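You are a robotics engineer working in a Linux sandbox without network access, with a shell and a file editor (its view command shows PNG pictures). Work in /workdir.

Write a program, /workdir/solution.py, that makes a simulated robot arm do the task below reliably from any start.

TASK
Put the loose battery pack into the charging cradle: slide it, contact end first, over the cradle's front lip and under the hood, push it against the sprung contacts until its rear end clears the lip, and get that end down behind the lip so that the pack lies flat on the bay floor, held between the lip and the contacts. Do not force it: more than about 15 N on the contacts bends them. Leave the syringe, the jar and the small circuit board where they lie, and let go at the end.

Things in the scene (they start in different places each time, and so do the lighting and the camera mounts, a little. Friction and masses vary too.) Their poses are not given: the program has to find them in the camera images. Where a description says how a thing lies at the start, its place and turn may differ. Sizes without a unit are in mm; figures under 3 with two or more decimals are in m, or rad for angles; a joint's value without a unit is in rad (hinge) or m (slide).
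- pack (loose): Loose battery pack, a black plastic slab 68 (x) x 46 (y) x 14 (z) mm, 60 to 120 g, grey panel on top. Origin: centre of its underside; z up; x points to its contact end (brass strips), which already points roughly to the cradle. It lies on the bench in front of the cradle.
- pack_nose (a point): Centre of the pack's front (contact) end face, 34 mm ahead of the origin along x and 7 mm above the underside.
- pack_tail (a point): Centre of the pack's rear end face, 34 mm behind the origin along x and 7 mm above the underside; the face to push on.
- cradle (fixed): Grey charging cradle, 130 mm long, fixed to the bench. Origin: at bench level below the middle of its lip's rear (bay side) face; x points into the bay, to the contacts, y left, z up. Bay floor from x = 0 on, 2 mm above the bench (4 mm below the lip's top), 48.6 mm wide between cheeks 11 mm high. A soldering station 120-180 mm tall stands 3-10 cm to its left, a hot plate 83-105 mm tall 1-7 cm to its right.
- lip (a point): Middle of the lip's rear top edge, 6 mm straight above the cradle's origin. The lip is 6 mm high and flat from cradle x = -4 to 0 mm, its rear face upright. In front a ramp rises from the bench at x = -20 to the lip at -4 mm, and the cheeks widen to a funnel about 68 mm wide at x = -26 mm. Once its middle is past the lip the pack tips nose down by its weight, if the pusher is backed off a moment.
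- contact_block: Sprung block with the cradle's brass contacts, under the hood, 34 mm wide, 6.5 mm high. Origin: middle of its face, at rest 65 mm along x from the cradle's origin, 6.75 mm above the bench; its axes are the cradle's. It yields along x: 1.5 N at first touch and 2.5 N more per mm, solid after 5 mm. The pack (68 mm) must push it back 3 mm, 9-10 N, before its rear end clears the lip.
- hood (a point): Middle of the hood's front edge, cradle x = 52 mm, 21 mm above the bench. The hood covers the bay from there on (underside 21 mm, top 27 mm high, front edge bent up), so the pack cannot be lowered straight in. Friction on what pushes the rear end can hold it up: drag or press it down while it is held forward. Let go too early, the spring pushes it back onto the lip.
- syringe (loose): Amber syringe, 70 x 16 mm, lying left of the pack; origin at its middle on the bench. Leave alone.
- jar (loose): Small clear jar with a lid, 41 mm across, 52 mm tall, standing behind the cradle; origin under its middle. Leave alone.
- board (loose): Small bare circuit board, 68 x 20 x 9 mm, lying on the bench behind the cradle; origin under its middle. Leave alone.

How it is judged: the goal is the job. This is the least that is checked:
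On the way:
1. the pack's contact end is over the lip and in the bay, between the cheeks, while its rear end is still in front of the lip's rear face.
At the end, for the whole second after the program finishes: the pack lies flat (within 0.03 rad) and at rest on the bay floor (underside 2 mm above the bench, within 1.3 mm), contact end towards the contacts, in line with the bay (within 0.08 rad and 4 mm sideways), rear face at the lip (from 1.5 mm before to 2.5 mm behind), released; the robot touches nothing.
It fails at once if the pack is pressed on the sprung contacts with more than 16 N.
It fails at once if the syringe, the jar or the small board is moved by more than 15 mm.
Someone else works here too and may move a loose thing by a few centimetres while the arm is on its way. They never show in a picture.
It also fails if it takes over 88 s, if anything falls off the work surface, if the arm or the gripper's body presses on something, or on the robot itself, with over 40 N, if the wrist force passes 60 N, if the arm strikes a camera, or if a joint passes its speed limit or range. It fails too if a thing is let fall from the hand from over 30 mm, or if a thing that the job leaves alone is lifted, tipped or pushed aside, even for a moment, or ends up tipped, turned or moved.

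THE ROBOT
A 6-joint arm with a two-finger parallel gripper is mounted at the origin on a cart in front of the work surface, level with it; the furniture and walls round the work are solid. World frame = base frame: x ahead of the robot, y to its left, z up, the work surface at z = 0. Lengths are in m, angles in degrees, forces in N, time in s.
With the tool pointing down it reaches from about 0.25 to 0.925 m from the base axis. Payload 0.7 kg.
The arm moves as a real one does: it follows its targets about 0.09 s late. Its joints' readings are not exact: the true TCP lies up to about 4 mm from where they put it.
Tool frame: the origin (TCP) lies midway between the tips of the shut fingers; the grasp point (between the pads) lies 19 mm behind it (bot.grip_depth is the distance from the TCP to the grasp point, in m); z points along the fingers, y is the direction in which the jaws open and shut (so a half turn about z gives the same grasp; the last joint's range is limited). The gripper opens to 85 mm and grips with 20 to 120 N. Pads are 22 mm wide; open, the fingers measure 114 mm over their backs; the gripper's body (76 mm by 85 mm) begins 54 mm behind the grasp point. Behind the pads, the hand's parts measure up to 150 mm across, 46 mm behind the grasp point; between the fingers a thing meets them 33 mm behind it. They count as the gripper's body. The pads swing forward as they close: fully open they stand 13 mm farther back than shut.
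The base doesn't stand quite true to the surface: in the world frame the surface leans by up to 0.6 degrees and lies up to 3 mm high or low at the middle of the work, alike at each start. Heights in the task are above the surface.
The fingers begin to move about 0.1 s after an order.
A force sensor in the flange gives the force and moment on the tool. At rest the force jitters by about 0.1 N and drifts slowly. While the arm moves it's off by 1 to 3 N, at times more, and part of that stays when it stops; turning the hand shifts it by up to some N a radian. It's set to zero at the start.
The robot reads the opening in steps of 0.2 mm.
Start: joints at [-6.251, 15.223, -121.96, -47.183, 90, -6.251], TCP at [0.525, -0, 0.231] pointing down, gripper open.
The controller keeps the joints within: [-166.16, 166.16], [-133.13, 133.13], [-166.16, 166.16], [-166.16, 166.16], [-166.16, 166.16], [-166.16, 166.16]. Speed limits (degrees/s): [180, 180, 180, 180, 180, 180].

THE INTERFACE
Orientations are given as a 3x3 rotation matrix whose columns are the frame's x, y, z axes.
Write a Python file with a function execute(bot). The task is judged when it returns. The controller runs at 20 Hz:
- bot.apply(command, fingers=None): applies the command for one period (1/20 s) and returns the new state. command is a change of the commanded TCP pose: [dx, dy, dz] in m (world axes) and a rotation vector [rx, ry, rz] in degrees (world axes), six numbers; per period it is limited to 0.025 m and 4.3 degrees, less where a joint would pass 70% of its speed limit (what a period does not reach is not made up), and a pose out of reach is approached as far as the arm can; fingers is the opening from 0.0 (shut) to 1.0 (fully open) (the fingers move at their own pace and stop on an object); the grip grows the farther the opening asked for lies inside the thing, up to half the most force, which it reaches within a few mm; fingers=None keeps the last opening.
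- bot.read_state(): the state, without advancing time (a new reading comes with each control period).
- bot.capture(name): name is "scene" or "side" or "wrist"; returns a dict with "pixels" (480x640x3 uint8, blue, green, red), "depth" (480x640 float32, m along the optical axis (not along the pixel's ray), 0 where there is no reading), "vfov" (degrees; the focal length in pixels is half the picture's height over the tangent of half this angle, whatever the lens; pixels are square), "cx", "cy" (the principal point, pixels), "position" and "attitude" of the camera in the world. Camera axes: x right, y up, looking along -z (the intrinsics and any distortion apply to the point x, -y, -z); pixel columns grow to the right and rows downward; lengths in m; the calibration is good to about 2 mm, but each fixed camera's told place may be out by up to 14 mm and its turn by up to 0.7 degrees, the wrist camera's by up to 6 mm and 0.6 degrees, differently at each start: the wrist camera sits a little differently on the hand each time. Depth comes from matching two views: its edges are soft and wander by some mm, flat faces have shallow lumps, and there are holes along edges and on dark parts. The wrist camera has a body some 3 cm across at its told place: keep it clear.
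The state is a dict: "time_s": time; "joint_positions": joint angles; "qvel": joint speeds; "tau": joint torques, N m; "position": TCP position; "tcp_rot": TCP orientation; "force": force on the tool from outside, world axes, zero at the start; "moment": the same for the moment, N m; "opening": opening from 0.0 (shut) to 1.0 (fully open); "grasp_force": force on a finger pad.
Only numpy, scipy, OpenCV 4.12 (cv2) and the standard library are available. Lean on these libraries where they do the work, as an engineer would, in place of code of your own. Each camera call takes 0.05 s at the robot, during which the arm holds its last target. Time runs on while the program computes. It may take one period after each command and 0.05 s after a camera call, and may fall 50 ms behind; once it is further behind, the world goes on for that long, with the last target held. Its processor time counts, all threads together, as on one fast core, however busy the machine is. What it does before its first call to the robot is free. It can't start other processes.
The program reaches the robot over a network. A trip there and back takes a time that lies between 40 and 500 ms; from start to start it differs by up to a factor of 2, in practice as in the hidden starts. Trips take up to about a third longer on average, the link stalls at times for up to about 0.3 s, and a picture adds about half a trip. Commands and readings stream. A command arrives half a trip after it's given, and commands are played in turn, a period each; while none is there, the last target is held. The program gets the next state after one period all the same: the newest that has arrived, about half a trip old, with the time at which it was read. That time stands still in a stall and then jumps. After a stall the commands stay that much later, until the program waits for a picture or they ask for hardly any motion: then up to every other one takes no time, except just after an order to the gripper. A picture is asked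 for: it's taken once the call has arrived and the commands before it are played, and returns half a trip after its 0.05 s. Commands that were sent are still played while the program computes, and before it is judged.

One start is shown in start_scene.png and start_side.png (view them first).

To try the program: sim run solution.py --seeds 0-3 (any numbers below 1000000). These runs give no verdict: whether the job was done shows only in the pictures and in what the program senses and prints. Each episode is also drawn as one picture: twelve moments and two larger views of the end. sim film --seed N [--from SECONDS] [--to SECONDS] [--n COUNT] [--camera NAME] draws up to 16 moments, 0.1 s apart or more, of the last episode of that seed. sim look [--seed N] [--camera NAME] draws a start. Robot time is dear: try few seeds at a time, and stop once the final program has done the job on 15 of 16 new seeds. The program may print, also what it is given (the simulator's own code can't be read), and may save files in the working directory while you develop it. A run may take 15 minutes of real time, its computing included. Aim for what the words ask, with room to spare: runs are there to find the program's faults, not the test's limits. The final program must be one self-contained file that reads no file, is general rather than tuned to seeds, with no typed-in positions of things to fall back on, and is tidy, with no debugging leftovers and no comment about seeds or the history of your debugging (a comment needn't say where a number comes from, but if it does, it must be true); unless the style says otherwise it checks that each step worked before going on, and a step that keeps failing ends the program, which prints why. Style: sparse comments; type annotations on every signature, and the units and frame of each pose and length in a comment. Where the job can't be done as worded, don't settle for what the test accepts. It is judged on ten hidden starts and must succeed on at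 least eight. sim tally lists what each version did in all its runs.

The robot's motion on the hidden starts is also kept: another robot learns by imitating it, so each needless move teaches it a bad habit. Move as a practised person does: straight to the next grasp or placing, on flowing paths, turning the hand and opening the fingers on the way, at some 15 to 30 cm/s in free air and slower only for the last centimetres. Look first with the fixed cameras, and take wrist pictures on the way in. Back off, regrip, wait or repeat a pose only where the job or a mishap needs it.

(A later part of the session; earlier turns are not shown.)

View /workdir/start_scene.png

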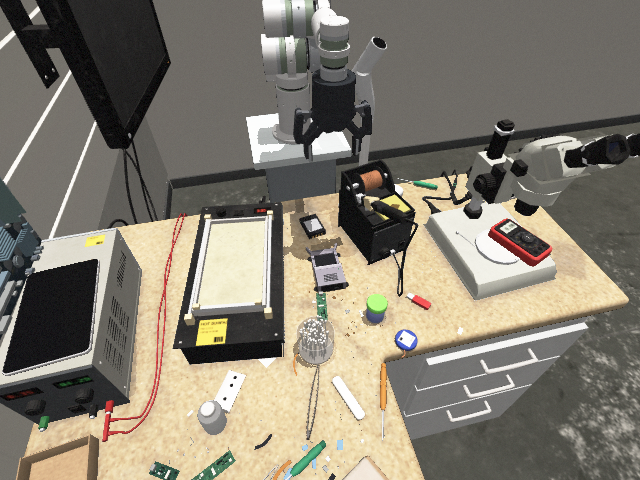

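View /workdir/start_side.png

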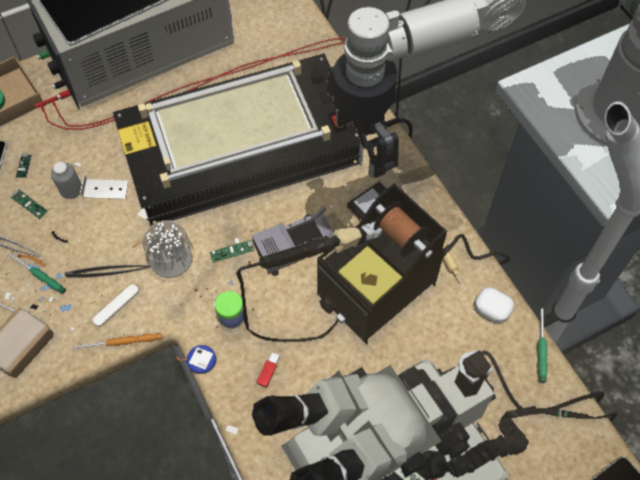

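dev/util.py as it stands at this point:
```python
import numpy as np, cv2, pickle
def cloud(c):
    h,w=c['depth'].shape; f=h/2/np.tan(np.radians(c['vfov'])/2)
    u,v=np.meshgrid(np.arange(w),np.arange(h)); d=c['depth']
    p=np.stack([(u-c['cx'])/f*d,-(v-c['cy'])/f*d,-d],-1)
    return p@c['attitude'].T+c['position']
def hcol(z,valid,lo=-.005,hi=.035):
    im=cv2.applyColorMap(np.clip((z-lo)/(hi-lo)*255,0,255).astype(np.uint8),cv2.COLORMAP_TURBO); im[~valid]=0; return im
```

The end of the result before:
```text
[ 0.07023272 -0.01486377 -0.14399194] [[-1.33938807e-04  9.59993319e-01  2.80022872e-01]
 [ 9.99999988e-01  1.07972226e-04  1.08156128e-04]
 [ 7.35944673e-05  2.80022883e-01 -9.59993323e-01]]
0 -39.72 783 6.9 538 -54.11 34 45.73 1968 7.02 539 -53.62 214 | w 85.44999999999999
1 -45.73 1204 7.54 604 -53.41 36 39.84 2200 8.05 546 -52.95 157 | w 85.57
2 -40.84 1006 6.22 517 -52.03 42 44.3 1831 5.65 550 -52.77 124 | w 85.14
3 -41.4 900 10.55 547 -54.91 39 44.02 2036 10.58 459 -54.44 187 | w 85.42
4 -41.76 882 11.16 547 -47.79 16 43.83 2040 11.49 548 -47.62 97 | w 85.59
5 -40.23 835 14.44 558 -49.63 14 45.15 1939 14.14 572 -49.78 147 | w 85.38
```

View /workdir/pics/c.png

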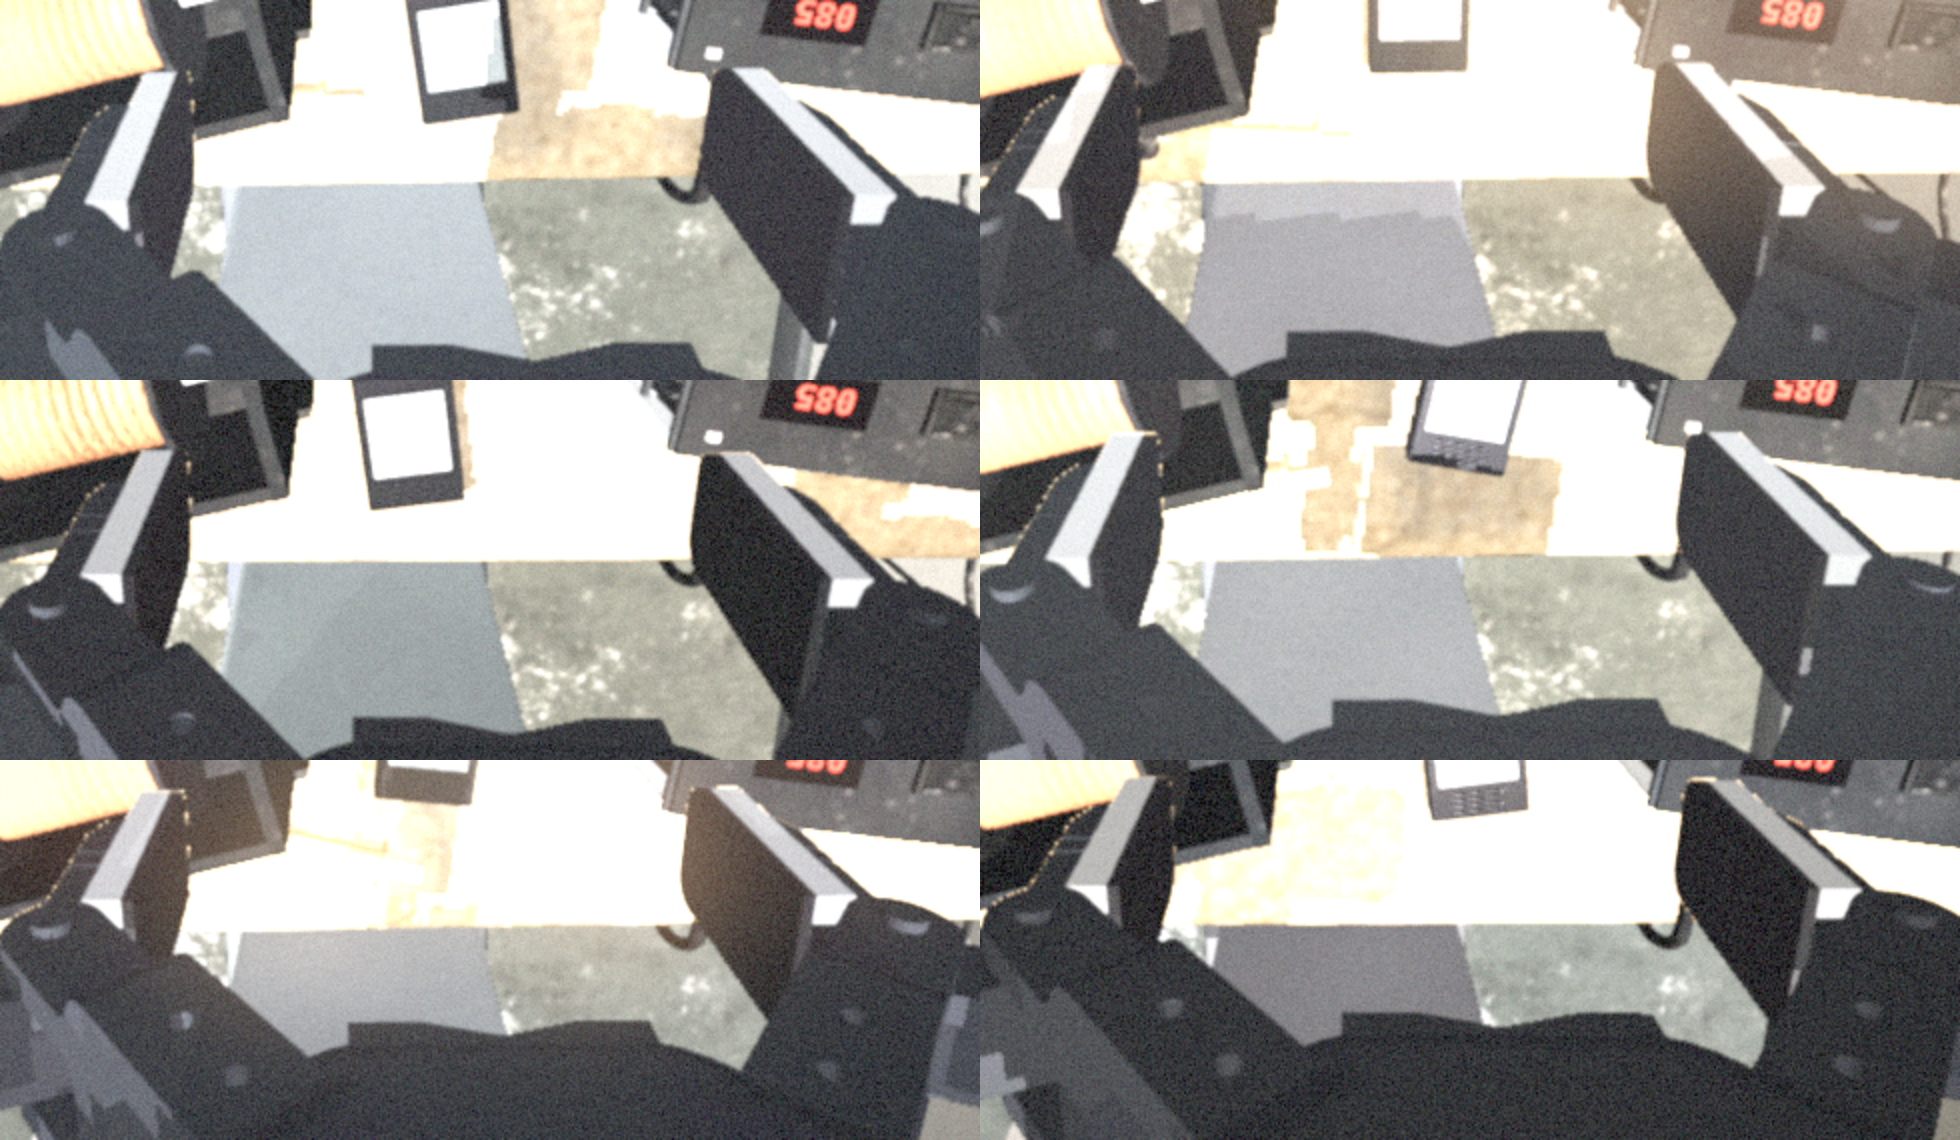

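```bash
cd /workdir; cat > dev/per.py <<'E'
from __future__ import annotations
from dataclasses import dataclass
from typing import Any, Callable
import cv2, numpy as np
from scipy.spatial.transform import Rotation
cv2.setNumThreads(1)
Array=np.ndarray
PACK_LENGTH, PACK_WIDTH, PACK_HEIGHT = .068,.046,.014

def pose(position, rotation=None):
    m=np.eye(4); m[:3,3]=position
    if rotation is not None: m[:3,:3]=rotation
    return m
def turn(axis,deg): return pose((0,0,0),Rotation.from_euler(axis,deg,degrees=True).as_matrix())
def carry(f,p): return p@f[:3,:3].T+f[:3,3]

class View:
    def __init__(self,shot,shift=np.zeros(3),stride=2):
        self.camera=pose(shot['position']+shift,shot['attitude'])
        self.shot=shot
        h,w=shot['depth'].shape
        self.focal=h/2/np.tan(np.radians(shot['vfov'])/2); self.centre=np.array([shot['cx'],shot['cy']])
        d=shot['depth'][::stride,::stride]; v,u=np.nonzero(d); d=d[v,u]
        rays=np.column_stack([(u*stride-shot['cx'])/self.focal,(shot['cy']-v*stride)/self.focal,-np.ones(len(d))])
        self.points=carry(self.camera,rays*d[:,None])
        self.plane=self.fit_bench()
        self.heights=self.points[:,2]-self.bench(self.points)
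    def bench(self,p): return p[...,:2]@self.plane[:2]+self.plane[2]
    def fit_bench(self):
        p=self.points[::5]; p=p[(np.abs(p[:,2])<.03)&(np.hypot(p[:,0],p[:,1])<.925)&(p[:,0]>.25)]
        n,e=np.histogram(p[:,2],30,(-.03,.03)); plane=np.array([0,0,e[n.argmax()]+.001])
        A=np.column_stack([p[:,:2],np.ones(len(p))])
        for band in (.006,.004,.002,.0015):
            k=np.abs(A@plane-p[:,2])<band
            plane=np.linalg.lstsq(A[k],p[k,2],rcond=None)[0]
        return plane
    def project(self,p):
        q=carry(np.linalg.inv(self.camera),p)
        return self.centre+self.focal*q[...,:2]*(1,-1)/-q[...,2:]

def pack_relief(x,y):
    return np.select([(abs(x)<.034)&(abs(y)<.023),(abs(x)<.040)&(abs(y)<.029)],[.014,0],np.nan)
def cradle_relief(x,y):
    inner=np.interp(x,[-.026,-.004],[.034,.0243])
    outer=np.interp(x,[-.026,-.004],[.038,.0305])
    floor=np.interp(x,[-.02,-.004,0,.0001],[0,.006,.006,.002])
    return np.select([(x<-.032)|(x>.112)|(abs(y)>.042),(x<-.026)|(x>.105)|(abs(y)>outer),x>.051,abs(y)>inner],[np.nan,0,.027,.011],floor)

def match(view,relief,centre,radius,yaws,cell):
    half=int(np.ceil(.12/cell)) if relief is cradle_relief else int(np.ceil(.05/cell))
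    n=2*(int(radius/cell)+half)+1
    idx=np.rint((view.points[:,:2]-centre)/cell).astype(int)+n//2
    k=((idx>=0)&(idx<n)).all(1)&(view.heights>-.01)&(view.heights<.04)
    flat=idx[k,0]*n+idx[k,1]
    count=np.bincount(flat,minlength=n*n).reshape(n,n)
    H=(np.bincount(flat,view.heights[k]*1e3,n*n).reshape(n,n)/np.maximum(count,1)).astype(np.float32)
    W=(count>0).astype(np.float32)
    gx,gy=np.mgrid[-half:half+1,-half:half+1]*cell
    best=(-np.inf,)
    cc=lambda a,b: cv2.matchTemplate(a,b,cv2.TM_CCORR)
    for yaw in yaws:
        c,s=np.cos(np.radians(yaw)),np.sin(np.radians(yaw))
        T=relief(c*gx+s*gy,c*gy-s*gx).astype(np.float32)*1e3
        M=np.isfinite(T).astype(np.float32); T=cv2.GaussianBlur(np.nan_to_num(T),(0,0),.7)*M
        S=(2*cc(H,T)-cc(H*H,M))/(cc(W,T*T)+.02*(T*T).sum())
        _,sc,_,(j,i)=cv2.minMaxLoc(S)
        if sc>best[0]: best=(sc,centre+(np.array([i,j])+half-n//2)*cell,yaw)
    return best
E
cat > dev/t1.py <<'E'
from per import *
import pickle,time
for s in range(6):
    d=pickle.load(open(f'data/s{s}.pkl','rb'))
    for n,st,cell,rad in(('scene',1,.004,.33),('wrist',2,.002,.16)):
        t=time.time(); v=View(d[n],stride=st); t1=time.time()
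        a=match(v,cradle_relief,np.array([.58,0]),rad,range(-24,25,6),cell); t2=time.time()
        b=match(v,pack_relief,a[1]-[.13,0],.1,range(-42,43,6),cell); t3=time.time()
        print(s,n,v.plane.round(4),a,b,np.round([t1-t,t2-t1,t3-t2],3))
E
OMP_NUM_THREADS=1 OPENBLAS_NUM_THREADS=1 python3 dev/t1.py
```

```text
0 scene [-0.0092  0.0117  0.0195] (0.9052014946937561, array([ 0.536, -0.044]), -6) (0.9309389591217041, array([ 0.418, -0.036]), 12) [0.026 0.028 0.012]
0 wrist [-0.0067  0.0128  0.0067] (0.9441211223602295, array([ 0.54 , -0.042]), -6) (0.9527917504310608, array([ 0.42, -0.04]), 12) [0.004 0.036 0.013]
1 scene [-0.0004  0.009  -0.0031] (0.9159879088401794, array([ 0.564, -0.052]), 0) (0.9193359613418579, array([ 0.458, -0.036]), -6) [0.017 0.021 0.012]
1 wrist [-0.007   0.0064  0.0055] (0.9335145950317383, array([ 0.552, -0.044]), 0) (0.9470354318618774, array([ 0.444, -0.03 ]), 0) [0.004 0.036 0.013]
2 scene [-0.0018  0.0134 -0.0048] (0.9214666485786438, array([ 0.588, -0.048]), -6) (0.9128535985946655, array([ 0.414, -0.008]), 6) [0.015 0.02  0.012]
2 wrist [-0.0041 -0.0008  0.0046] (0.9379505515098572, array([ 0.59 , -0.058]), -6) (0.955281138420105, array([ 0.414, -0.016]), 6) [0.004 0.037 0.013]
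3 scene [ 0.0011 -0.0023 -0.0053] (0.909072995185852, array([ 0.564, -0.036]), 0) (0.9366336464881897, array([ 0.442, -0.056]), -12) [0.015 0.02  0.012]
3 wrist [-0.0073  0.009   0.0078] (0.9455563426017761, array([ 0.562, -0.034]), 0) (0.9440394639968872, array([ 0.436, -0.054]), -12) [0.004 0.035 0.013]
4 scene [-0.0087  0.0015  0.0154] (0.9010307788848877, array([ 0.556, -0.04 ]), 6) (0.9339630007743835, array([ 0.45 , -0.028]), -12) [0.014 0.02  0.012]
4 wrist [-0.0078  0.0064  0.0007] (0.9455033540725708, array([ 0.564, -0.034]), 6) (0.9520637392997742, array([ 0.456, -0.026]), -6) [0.004 0.036 0.013]
5 scene [-0.0067 -0.0017  0.0076] (0.9047005772590637, array([ 0.58 , -0.044]), 0) (0.914130687713623, array([ 0.45, -0.06]), 12) [0.03  0.021 0.012]
5 wrist [-0.0041  0.0034  0.0012] (0.92984938621521, array([ 0.582, -0.038]), 0) (0.952809751033783, array([ 0.45 , -0.054]), 6) [0.004 0.035 0.013]
```

```bash
cd /workdir; cat > dev/logger.py <<'E'
import pickle,time,numpy as np
class Log:
    def __init__(s,bot): s.b=bot; s.grip_depth=bot.grip_depth; s.steps=[]; s.shots=[]; s.notes=[]
    def apply(s,c,fingers=None):
        st=s.b.apply(c,fingers); s.steps.append((np.array(c),fingers,st)); return st
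    def read_state(s): return s.b.read_state()
    def capture(s,n):
        c=s.b.capture(n); s.shots.append((n,len(s.steps),c,s.b.read_state())); return c
    def save(s):
        name='data/r_%d.pkl'%(time.time_ns()%10**13)
        pickle.dump(dict(steps=s.steps,shots=s.shots,notes=s.notes),open(name,'wb')); print('LOG',name)
E
cat > dev/run.sh <<'E'
#!/bin/bash
# usage: run.sh program seeds tag
cd /workdir
sim run $1 --seeds $2 > dev/out.txt 2>&1
awk -v t=$3 '/^seed/{s=$2; sub(":","",s)} /LOG/{system("mv " $2 " data/" t "_" s ".pkl"); next} {print}' dev/out.txt
E
chmod +x dev/run.sh
cat > dev/e1_body.py <<'E'
from scipy.spatial.transform import Slerp
DOWN=np.array([[0,-1,0],[-1,0,0],[0,0,-1.]])
def execute(bot):
    bot=Log(bot)
    try: go(bot)
    finally: bot.save()
def go(bot):
    st=bot.read_state(); cur=[st['position'].copy(),st['tcp_rot'].copy()]
    def move(p,R,T,f=None,via=None,rs=1.):
        p0,R0=cur; n=int(T*20); rv=Rotation.from_matrix(R@R0.T).as_rotvec()
        via=(p0+p)/2 if via is None else via
        for i in range(1,n+1):
            t=i/n; s=t*t*(3-2*t); t=min(1,t/rs); r=t*t*(3-2*t)
            q=(1-s)**2*p0+2*s*(1-s)*via+s*s*p; Q=Rotation.from_rotvec(rv*r).as_matrix()@R0
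            bot.apply([*(q-cur[0]),*Rotation.from_matrix(Q@cur[1].T).as_rotvec(degrees=True)],f); cur[:]=q,Q
    def wait(n,f=None):
        for i in range(n): bot.apply(np.zeros(6),f)
    v=View(bot.capture('scene'),stride=1)
    a=match(v,cradle_relief,np.array([.58,0]),.33,range(-24,25,6),.004)
    v=View(bot.capture('wrist'))
    a=match(v,cradle_relief,a[1],.03,np.arange(-6,7,2)+a[2],.002)
    b=match(v,pack_relief,a[1]-[.13,0],.1,range(-42,43,3),.002)
    print(a,b)
    R=turn('z',b[2])[:3,:3]@DOWN
    p=np.array([*b[1],.03])
    move(p,R,2.4,via=np.array([*b[1],.2]),rs=.8)
    bot.capture('wrist'); wait(6)
    v=View(bot.capture('wrist'),stride=1)
    b=match(v,pack_relief,b[1],.01,np.arange(-4,5,1)+b[2],.001); print(b)
    R=turn('z',b[2])[:3,:3]@DOWN
    z=v.bench(b[1])
    move(np.array([*b[1],z+.007-.0075]),R,.7)
    wait(16,66/85)
    bot.capture('wrist')
    C=pose([*a[1],z])@turn('z',a[2])
    p=carry(C,np.array([-.05,0,.02])); R=C[:3,:3]@DOWN
    move(p,R,1.2,via=(p+cur[0])/2+[0,0,.04])
    bot.capture('wrist'); wait(10); bot.capture('wrist')
    move(carry(C,np.array([-.02,0,.02])),R,2.)
    wait(10); bot.capture('wrist'); bot.capture('side');bot.capture('scene')
E
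cat dev/per.py dev/logger.py dev/e1_body.py > dev/e1.py; dev/run.sh dev/e1.py 1,3 e1
```

```text
seed 1: ran (12.0 s, 0.12 s of it while the program computed)
  peaks (forces smoothed over 0.04 s; joint_speed as a share of its limit): {'wrist_N': 6.07, 'joint_speed': 0.36}
  printed:
    (0.9404633045196533, array([ 0.552, -0.04 ]), np.int64(-4)) (0.9448217749595642, array([ 0.444, -0.03 ]), 0)
    (0.9452403783798218, array([ 0.45 , -0.028]), np.int64(1))
seed 3: ran (12.49 s, 0.17 s of it while the program computed)
  peaks (forces smoothed over 0.04 s; joint_speed as a share of its limit): {'wrist_N': 7.7, 'joint_speed': 0.4}; upsets: ['pack was moved 25 mm at 1.4 s']
  printed:
    (0.9425638318061829, array([ 0.562, -0.036]), np.int64(2)) (0.9461650252342224, array([ 0.436, -0.052]), -12)
    (0.4910734295845032, array([ 0.426, -0.042]), np.int64(-8))
seed 1 drawn, picture: /workdir/pics/film_8_1.png
seed 3 drawn, picture: /workdir/pics/film_8_3.png
2 run
```

View /workdir/pics/film_8_1.png

```bash
cd /workdir; cat > dev/show.py <<'E'
import sys; from per import *; from util import hcol,cloud; import pickle
d=pickle.load(open(sys.argv[1],'rb')); idx=[int(a) for a in sys.argv[2:]]
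rows=[]
for i in idx:
    c=d['shots'][i][2]; v=View(c); P=cloud(c)
    rows.append(np.hstack([c['pixels'],hcol(P[...,2]-v.bench(P),c['depth']>0,-.003,.04)]))
cv2.imwrite('pics/a.png',np.vstack(rows))
E
cat > dev/trace.py <<'E'
import sys,pickle,numpy as np
np.set_printoptions(precision=2,suppress=True,linewidth=200,floatmode='fixed')
d=pickle.load(open(sys.argv[1],'rb')); a,b,k=[int(x) for x in sys.argv[2:5]]
p=d['steps'][0][2]['position'].copy(); sh={s[1]:i for i,s in enumerate(d['shots'])}
for i,(c,f,s) in enumerate(d['steps']):
    p=p+c[:3]
    if a<=i<b:
        if i in sh: print('  shot',sh[i])
        if i%k==0: print(i,'%.2f'%s['time_s'],p*1e3,s['position']*1e3,s['force'],'%.1f'%(f*85 if f is not None else -1),'%.1f %.2f'%(s['opening']*85,s['grasp_force']))
E
python3 dev/show.py data/e1_1.pkl 3 4 6; python3 dev/trace.py data/e1_1.pkl 0 400 2
```

View /workdir/pics/a.png

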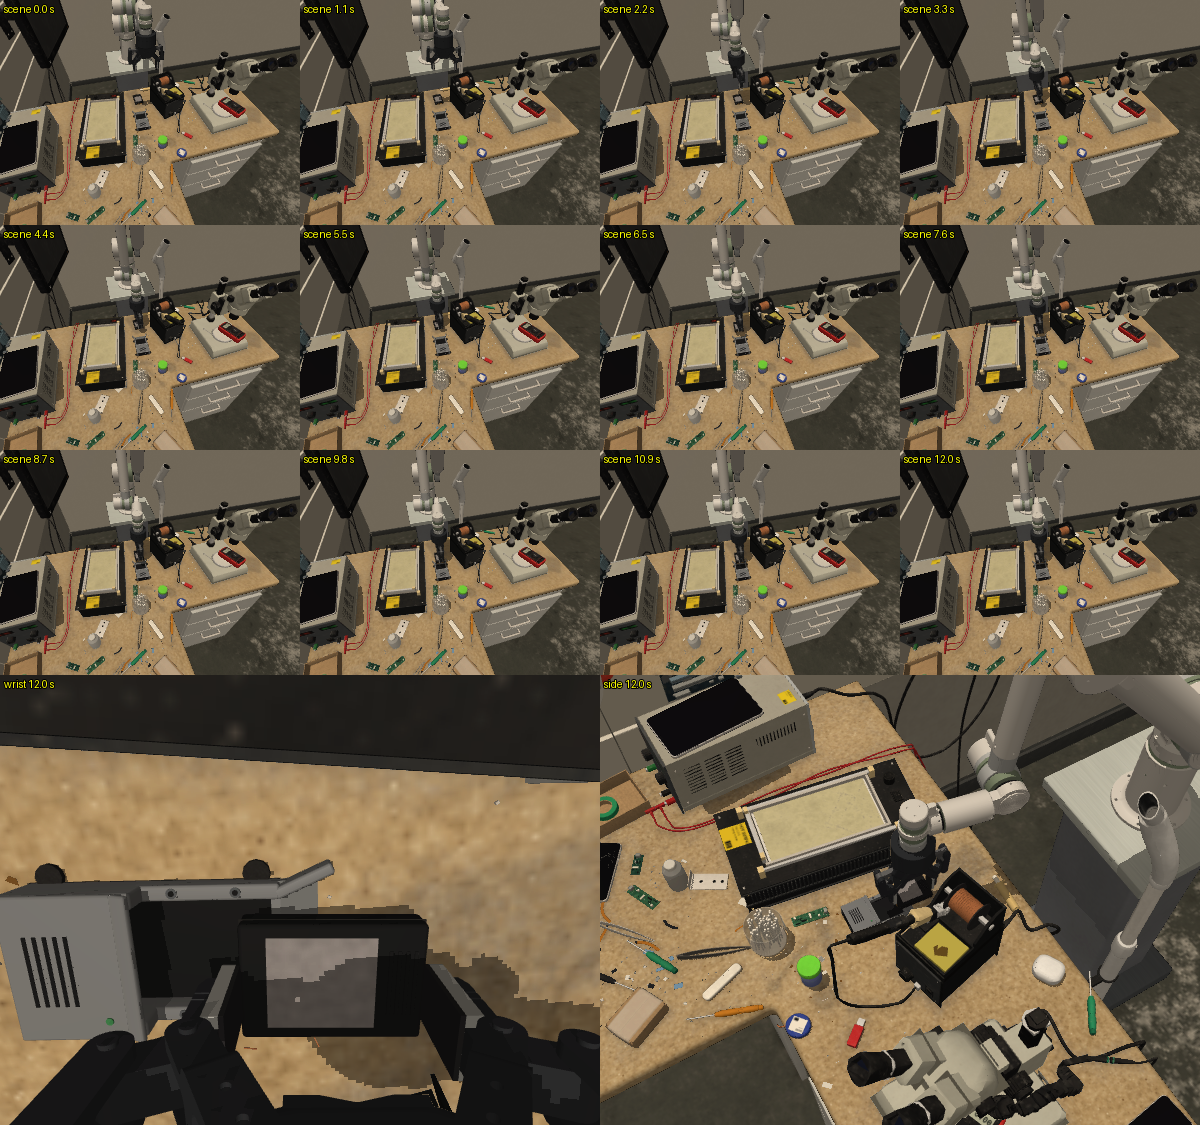

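```text
  shot 1
0 0.47 [524.47  -0.04 230.71] [524.68   0.03 230.79] [-0.01  0.26  0.20] -1.0 85.0 0.00
2 0.55 [522.88  -0.64 230.08] [524.68   0.03 230.79] [-0.05  0.02  0.39] -1.0 85.0 0.00
4 0.66 [519.86  -1.76 228.80] [524.68   0.03 230.79] [ 0.59  0.42 -0.22] -1.0 85.0 0.00
6 0.77 [515.65  -3.33 226.78] [523.82   0.13 230.74] [ 0.63  0.99 -0.36] -1.0 85.0 0.00
8 0.87 [510.47  -5.25 223.92] [520.84  -0.20 229.53] [-0.06  0.60 -0.49] -1.0 85.0 0.00
10 0.97 [504.58  -7.45 220.09] [516.70  -1.61 227.58] [0.67 0.44 0.13] -1.0 85.0 0.00
12 1.06 [498.20  -9.82 215.16] [512.05  -3.34 225.05] [-1.46 -0.84  0.78] -1.0 85.0 0.00
14 1.18 [491.59 -12.28 209.02] [505.25  -5.90 220.66] [-2.30  0.03 -1.15] -1.0 85.0 0.00
16 1.24 [484.96 -14.75 201.59] [501.07  -7.48 217.49] [-1.17 -0.24 -0.41] -1.0 85.0 0.00
18 1.37 [478.51 -17.15 192.82] [492.96 -10.58 211.18] [-0.97  0.25  1.85] -1.0 85.0 0.00
20 1.47 [472.39 -19.43 182.71] [486.73 -13.10 205.91] [-1.59  0.50 -0.65] -1.0 85.0 0.00
22 1.57 [466.77 -21.52 171.33] [480.46 -15.53 197.73] [-3.51  0.20 -0.48] -1.0 85.0 0.00
24 1.67 [461.73 -23.40 158.79] [474.47 -17.84 187.66] [-5.53  1.09  0.03] -1.0 85.0 0.00
26 1.77 [457.35 -25.03 145.26] [469.02 -19.87 176.59] [-5.66  0.55  0.28] -1.0 85.0 0.00
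28 1.87 [453.66 -26.40 130.98] [464.56 -21.74 164.90] [-5.11  0.46  4.10] -1.0 85.0 0.00
30 1.97 [450.67 -27.52 116.23] [460.22 -23.42 151.41] [-5.55  2.42  1.11] -1.0 85.0 0.00
32 2.07 [448.34 -28.38 101.37] [456.58 -24.85 137.10] [-6.31  0.59  0.06] -1.0 85.0 0.00
34 2.17 [446.62 -29.02  86.78] [453.64 -26.03 122.30] [-5.12  1.75 -1.01] -1.0 85.0 0.00
36 2.27 [445.44 -29.46  72.90] [451.33 -26.94 107.33] [-5.23  0.78  1.29] -1.0 85.0 0.00
38 2.37 [444.69 -29.74  60.19] [449.62 -27.62  92.56] [-5.81  1.62  0.68] -1.0 85.0 0.00
40 2.47 [444.27 -29.90  49.12] [448.40 -28.10  78.43] [-6.73  0.37  0.14] -1.0 85.0 0.00
42 2.56 [444.07 -29.97  40.17] [447.65 -28.38  66.43] [-6.47  2.53 -0.77] -1.0 85.0 0.00
44 2.67 [444.01 -30.00  33.80] [447.11 -28.57  53.97] [-6.79  1.35  1.27] -1.0 85.0 0.00
46 2.77 [444.00 -30.00  30.44] [446.83 -28.64  44.62] [-7.46  1.49  0.87] -1.0 85.0 0.00
  shot 2
48 3.10 [444.00 -30.00  30.00] [444.91 -29.69  31.24] [-6.89  1.77  0.78] -1.0 85.0 0.00
50 3.17 [444.00 -30.00  30.00] [444.88 -29.86  31.28] [-6.31  1.75  0.58] -1.0 85.0 0.00
52 3.30 [444.00 -30.00  30.00] [444.75 -30.01  31.18] [-6.87  1.29  0.59] -1.0 85.0 0.00
  shot 3
54 3.70 [444.09 -29.97  29.61] [444.31 -30.04  30.52] [-6.31  1.89  0.16] -1.0 85.0 0.00
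56 3.80 [444.71 -29.76  26.81] [444.30 -30.04  30.51] [-6.18  2.15  0.09] -1.0 85.0 0.00
58 3.89 [445.75 -29.42  22.12] [444.38 -30.05  30.28] [-6.45  1.80  0.78] -1.0 85.0 0.00
60 4.00 [447.00 -29.00  16.49] [444.04 -29.99  27.67] [-6.97  1.86 -0.10] -1.0 85.0 0.00
62 4.10 [448.25 -28.58  10.86] [443.23 -29.83  22.61] [-7.21  1.72 -0.35] -1.0 85.0 0.00
64 4.20 [449.29 -28.24   6.17] [444.92 -30.16  16.90] [-7.01  0.46  0.37] -1.0 85.0 0.00
66 4.30 [449.91 -28.03   3.38] [446.92 -30.51  11.24] [-6.41  1.51  0.31] -1.0 85.0 0.00
68 4.40 [450.00 -28.00   2.98] [448.41 -29.92   6.45] [-6.89  1.26  0.97] 66.0 85.0 0.00
70 4.50 [450.00 -28.00   2.98] [449.32 -29.09   3.51] [-6.19  1.05  0.82] 66.0 85.0 0.00
72 4.60 [450.00 -28.00   2.98] [449.78 -28.55   3.02] [-6.31  1.02  0.39] 66.0 82.7 0.00
74 4.68 [450.00 -28.00   2.98] [449.87 -28.30   3.05] [-7.83  1.73  0.46] 66.0 71.6 0.00
76 4.78 [450.00 -28.00   2.98] [450.40 -28.27   3.44] [-7.67  1.37  6.32] 66.0 66.5 31.30
78 4.90 [450.00 -28.00   2.98] [450.40 -28.27   3.45] [-7.74  0.99  6.79] 66.0 66.5 31.36
80 4.99 [450.00 -28.00   2.98] [450.40 -28.26   3.45] [-7.78  0.80  6.50] 66.0 66.5 31.36
82 5.10 [450.00 -28.00   2.98] [450.40 -28.27   3.45] [-7.65  1.32  6.11] 66.0 66.5 31.36
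  shot 4
84 5.42 [450.26 -28.04   3.49] [450.40 -28.27   3.45] [-7.59  1.01  6.41] -1.0 66.5 31.36
86 5.53 [452.24 -28.37   7.15] [450.40 -28.27   3.45] [-7.47  0.86  6.55] -1.0 66.5 31.36
88 5.62 [455.84 -28.95  13.25] [450.58 -28.29   3.46] [-8.67  1.79  5.26] -1.0 66.5 31.33
90 5.72 [460.71 -29.75  20.26] [451.03 -28.37   4.84] [-7.91  1.19 -2.78] -1.0 66.5 31.39
92 5.83 [466.49 -30.69  26.77] [455.44 -29.14  11.97] [-7.30  1.55 -1.82] -1.0 66.5 31.40
94 5.92 [472.81 -31.73  31.64] [460.82 -29.86  19.51] [-8.04  2.44 -2.53] -1.0 66.5 31.40
96 6.02 [479.31 -32.79  34.20] [466.34 -30.71  25.71] [-6.73  2.41 -1.86] -1.0 66.5 31.40
98 6.12 [485.63 -33.82  34.30] [472.84 -31.76  30.86] [-7.18  1.97 -1.32] -1.0 66.5 31.40
100 6.22 [491.41 -34.76  32.33] [479.97 -32.92  33.79] [-7.39  2.78 -0.76] -1.0 66.5 31.40
102 6.32 [496.28 -35.56  29.15] [485.93 -33.91  34.31] [-7.83  1.93 -1.92] -1.0 66.5 31.40
104 6.42 [499.88 -36.15  25.89] [492.51 -35.03  35.14] [-6.94  2.22 -0.37] -1.0 66.5 31.40
106 6.52 [501.86 -36.47  23.78] [497.14 -35.79  32.82] [-7.19  1.14 -0.66] -1.0 66.5 31.40
  shot 5
108 6.84 [502.12 -36.51  23.48] [502.33 -36.62  23.92] [-7.09  1.87 -0.94] -1.0 66.5 31.40
110 6.93 [502.12 -36.51  23.48] [502.33 -36.61  23.93] [-6.82  2.10 -0.97] -1.0 66.5 31.40
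112 7.03 [502.12 -36.51  23.48] [502.33 -36.61  23.93] [-6.36  1.96 -0.84] -1.0 66.5 31.40
114 7.12 [502.12 -36.51  23.48] [502.33 -36.60  23.93] [-6.51  1.93 -0.45] -1.0 66.5 31.40
116 7.24 [502.12 -36.51  23.48] [502.33 -36.60  23.93] [-6.46  1.95 -0.92] -1.0 66.5 31.40
  shot 6
118 7.56 [502.18 -36.52  23.48] [502.33 -36.60  23.93] [-6.54  1.74 -0.68] -1.0 66.5 31.40
120 7.66 [502.60 -36.55  23.48] [502.34 -36.54  23.93] [-7.07  1.92 -0.58] -1.0 66.5 31.40
122 7.76 [503.41 -36.60  23.48] [502.34 -36.55  23.93] [-6.54  1.69 -1.04] -1.0 66.5 31.40
124 7.86 [504.55 -36.68  23.48] [503.10 -36.69  24.16] [-6.81  1.59 -1.00] -1.0 66.5 31.40
126 7.96 [505.98 -36.78  23.48] [503.89 -36.84  24.14] [-6.54  1.24 -0.93] -1.0 66.5 31.40
128 8.03 [507.67 -36.90  23.48] [504.70 -36.91  24.16] [-7.08  1.64 -0.66] -1.0 66.5 31.40
130 8.15 [509.55 -37.03  23.48] [506.31 -36.79  24.23] [-6.84  1.83 -0.45] -1.0 66.5 31.40
132 8.26 [511.59 -37.17  23.48] [508.03 -36.87  24.31] [-7.87  1.52 -1.17] -1.0 66.5 31.40
134 8.36 [513.74 -37.32  23.48] [509.90 -36.97  24.24] [-7.63  0.88 -1.19] -1.0 66.5 31.40
136 8.46 [515.96 -37.48  23.48] [511.80 -37.12  24.02] [-7.61  1.78 -1.32] -1.0 66.5 31.40
138 8.56 [518.21 -37.64  23.48] [513.92 -37.29  23.97] [-7.69  1.70 -1.12] -1.0 66.5 31.40
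140 8.66 [520.43 -37.79  23.48] [516.14 -37.46  23.97] [-7.85  1.73 -1.50] -1.0 66.5 31.40
142 8.74 [522.58 -37.94  23.48] [518.01 -37.60  23.98] [-6.97  1.50 -1.49] -1.0 66.5 31.40
144 8.86 [524.62 -38.09  23.48] [520.61 -37.78  23.99] [-7.65  1.21 -0.37] -1.0 66.5 31.40
146 8.96 [526.50 -38.22  23.48] [522.77 -37.94  23.99] [-8.08  1.99 -1.74] -1.0 66.5 31.40
148 9.07 [528.18 -38.33  23.48] [524.98 -38.09  23.99] [-6.99  1.61 -1.26] -1.0 66.5 31.40
150 9.16 [529.62 -38.44  23.48] [526.70 -38.21  23.99] [-7.11  1.08 -0.39] -1.0 66.5 31.40
152 9.25 [530.76 -38.52  23.48] [528.27 -38.32  24.00] [-6.74  2.10 -0.91] -1.0 66.5 31.40
154 9.36 [531.57 -38.57  23.48] [529.85 -38.43  24.00] [-7.56  1.52 -1.03] -1.0 66.5 31.40
156 9.46 [531.99 -38.60  23.48] [531.01 -38.51  24.00] [-7.10  1.63 -1.78] -1.0 66.5 31.40
158 9.55 [532.05 -38.60  23.48] [531.78 -38.57  24.00] [-6.89  2.11 -0.95] -1.0 66.5 31.40
160 9.66 [532.05 -38.60  23.48] [532.28 -38.60  24.00] [-7.41  1.59 -0.50] -1.0 66.5 31.40
162 9.76 [532.05 -38.60  23.48] [532.36 -38.61  23.99] [-7.22  1.89 -0.57] -1.0 66.5 31.40
164 9.86 [532.05 -38.60  23.48] [532.36 -38.61  23.99] [-7.32  2.08 -0.62] -1.0 66.5 31.40
166 9.96 [532.05 -38.60  23.48] [532.36 -38.61  23.99] [-7.26  1.87 -0.36] -1.0 66.5 31.40
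```

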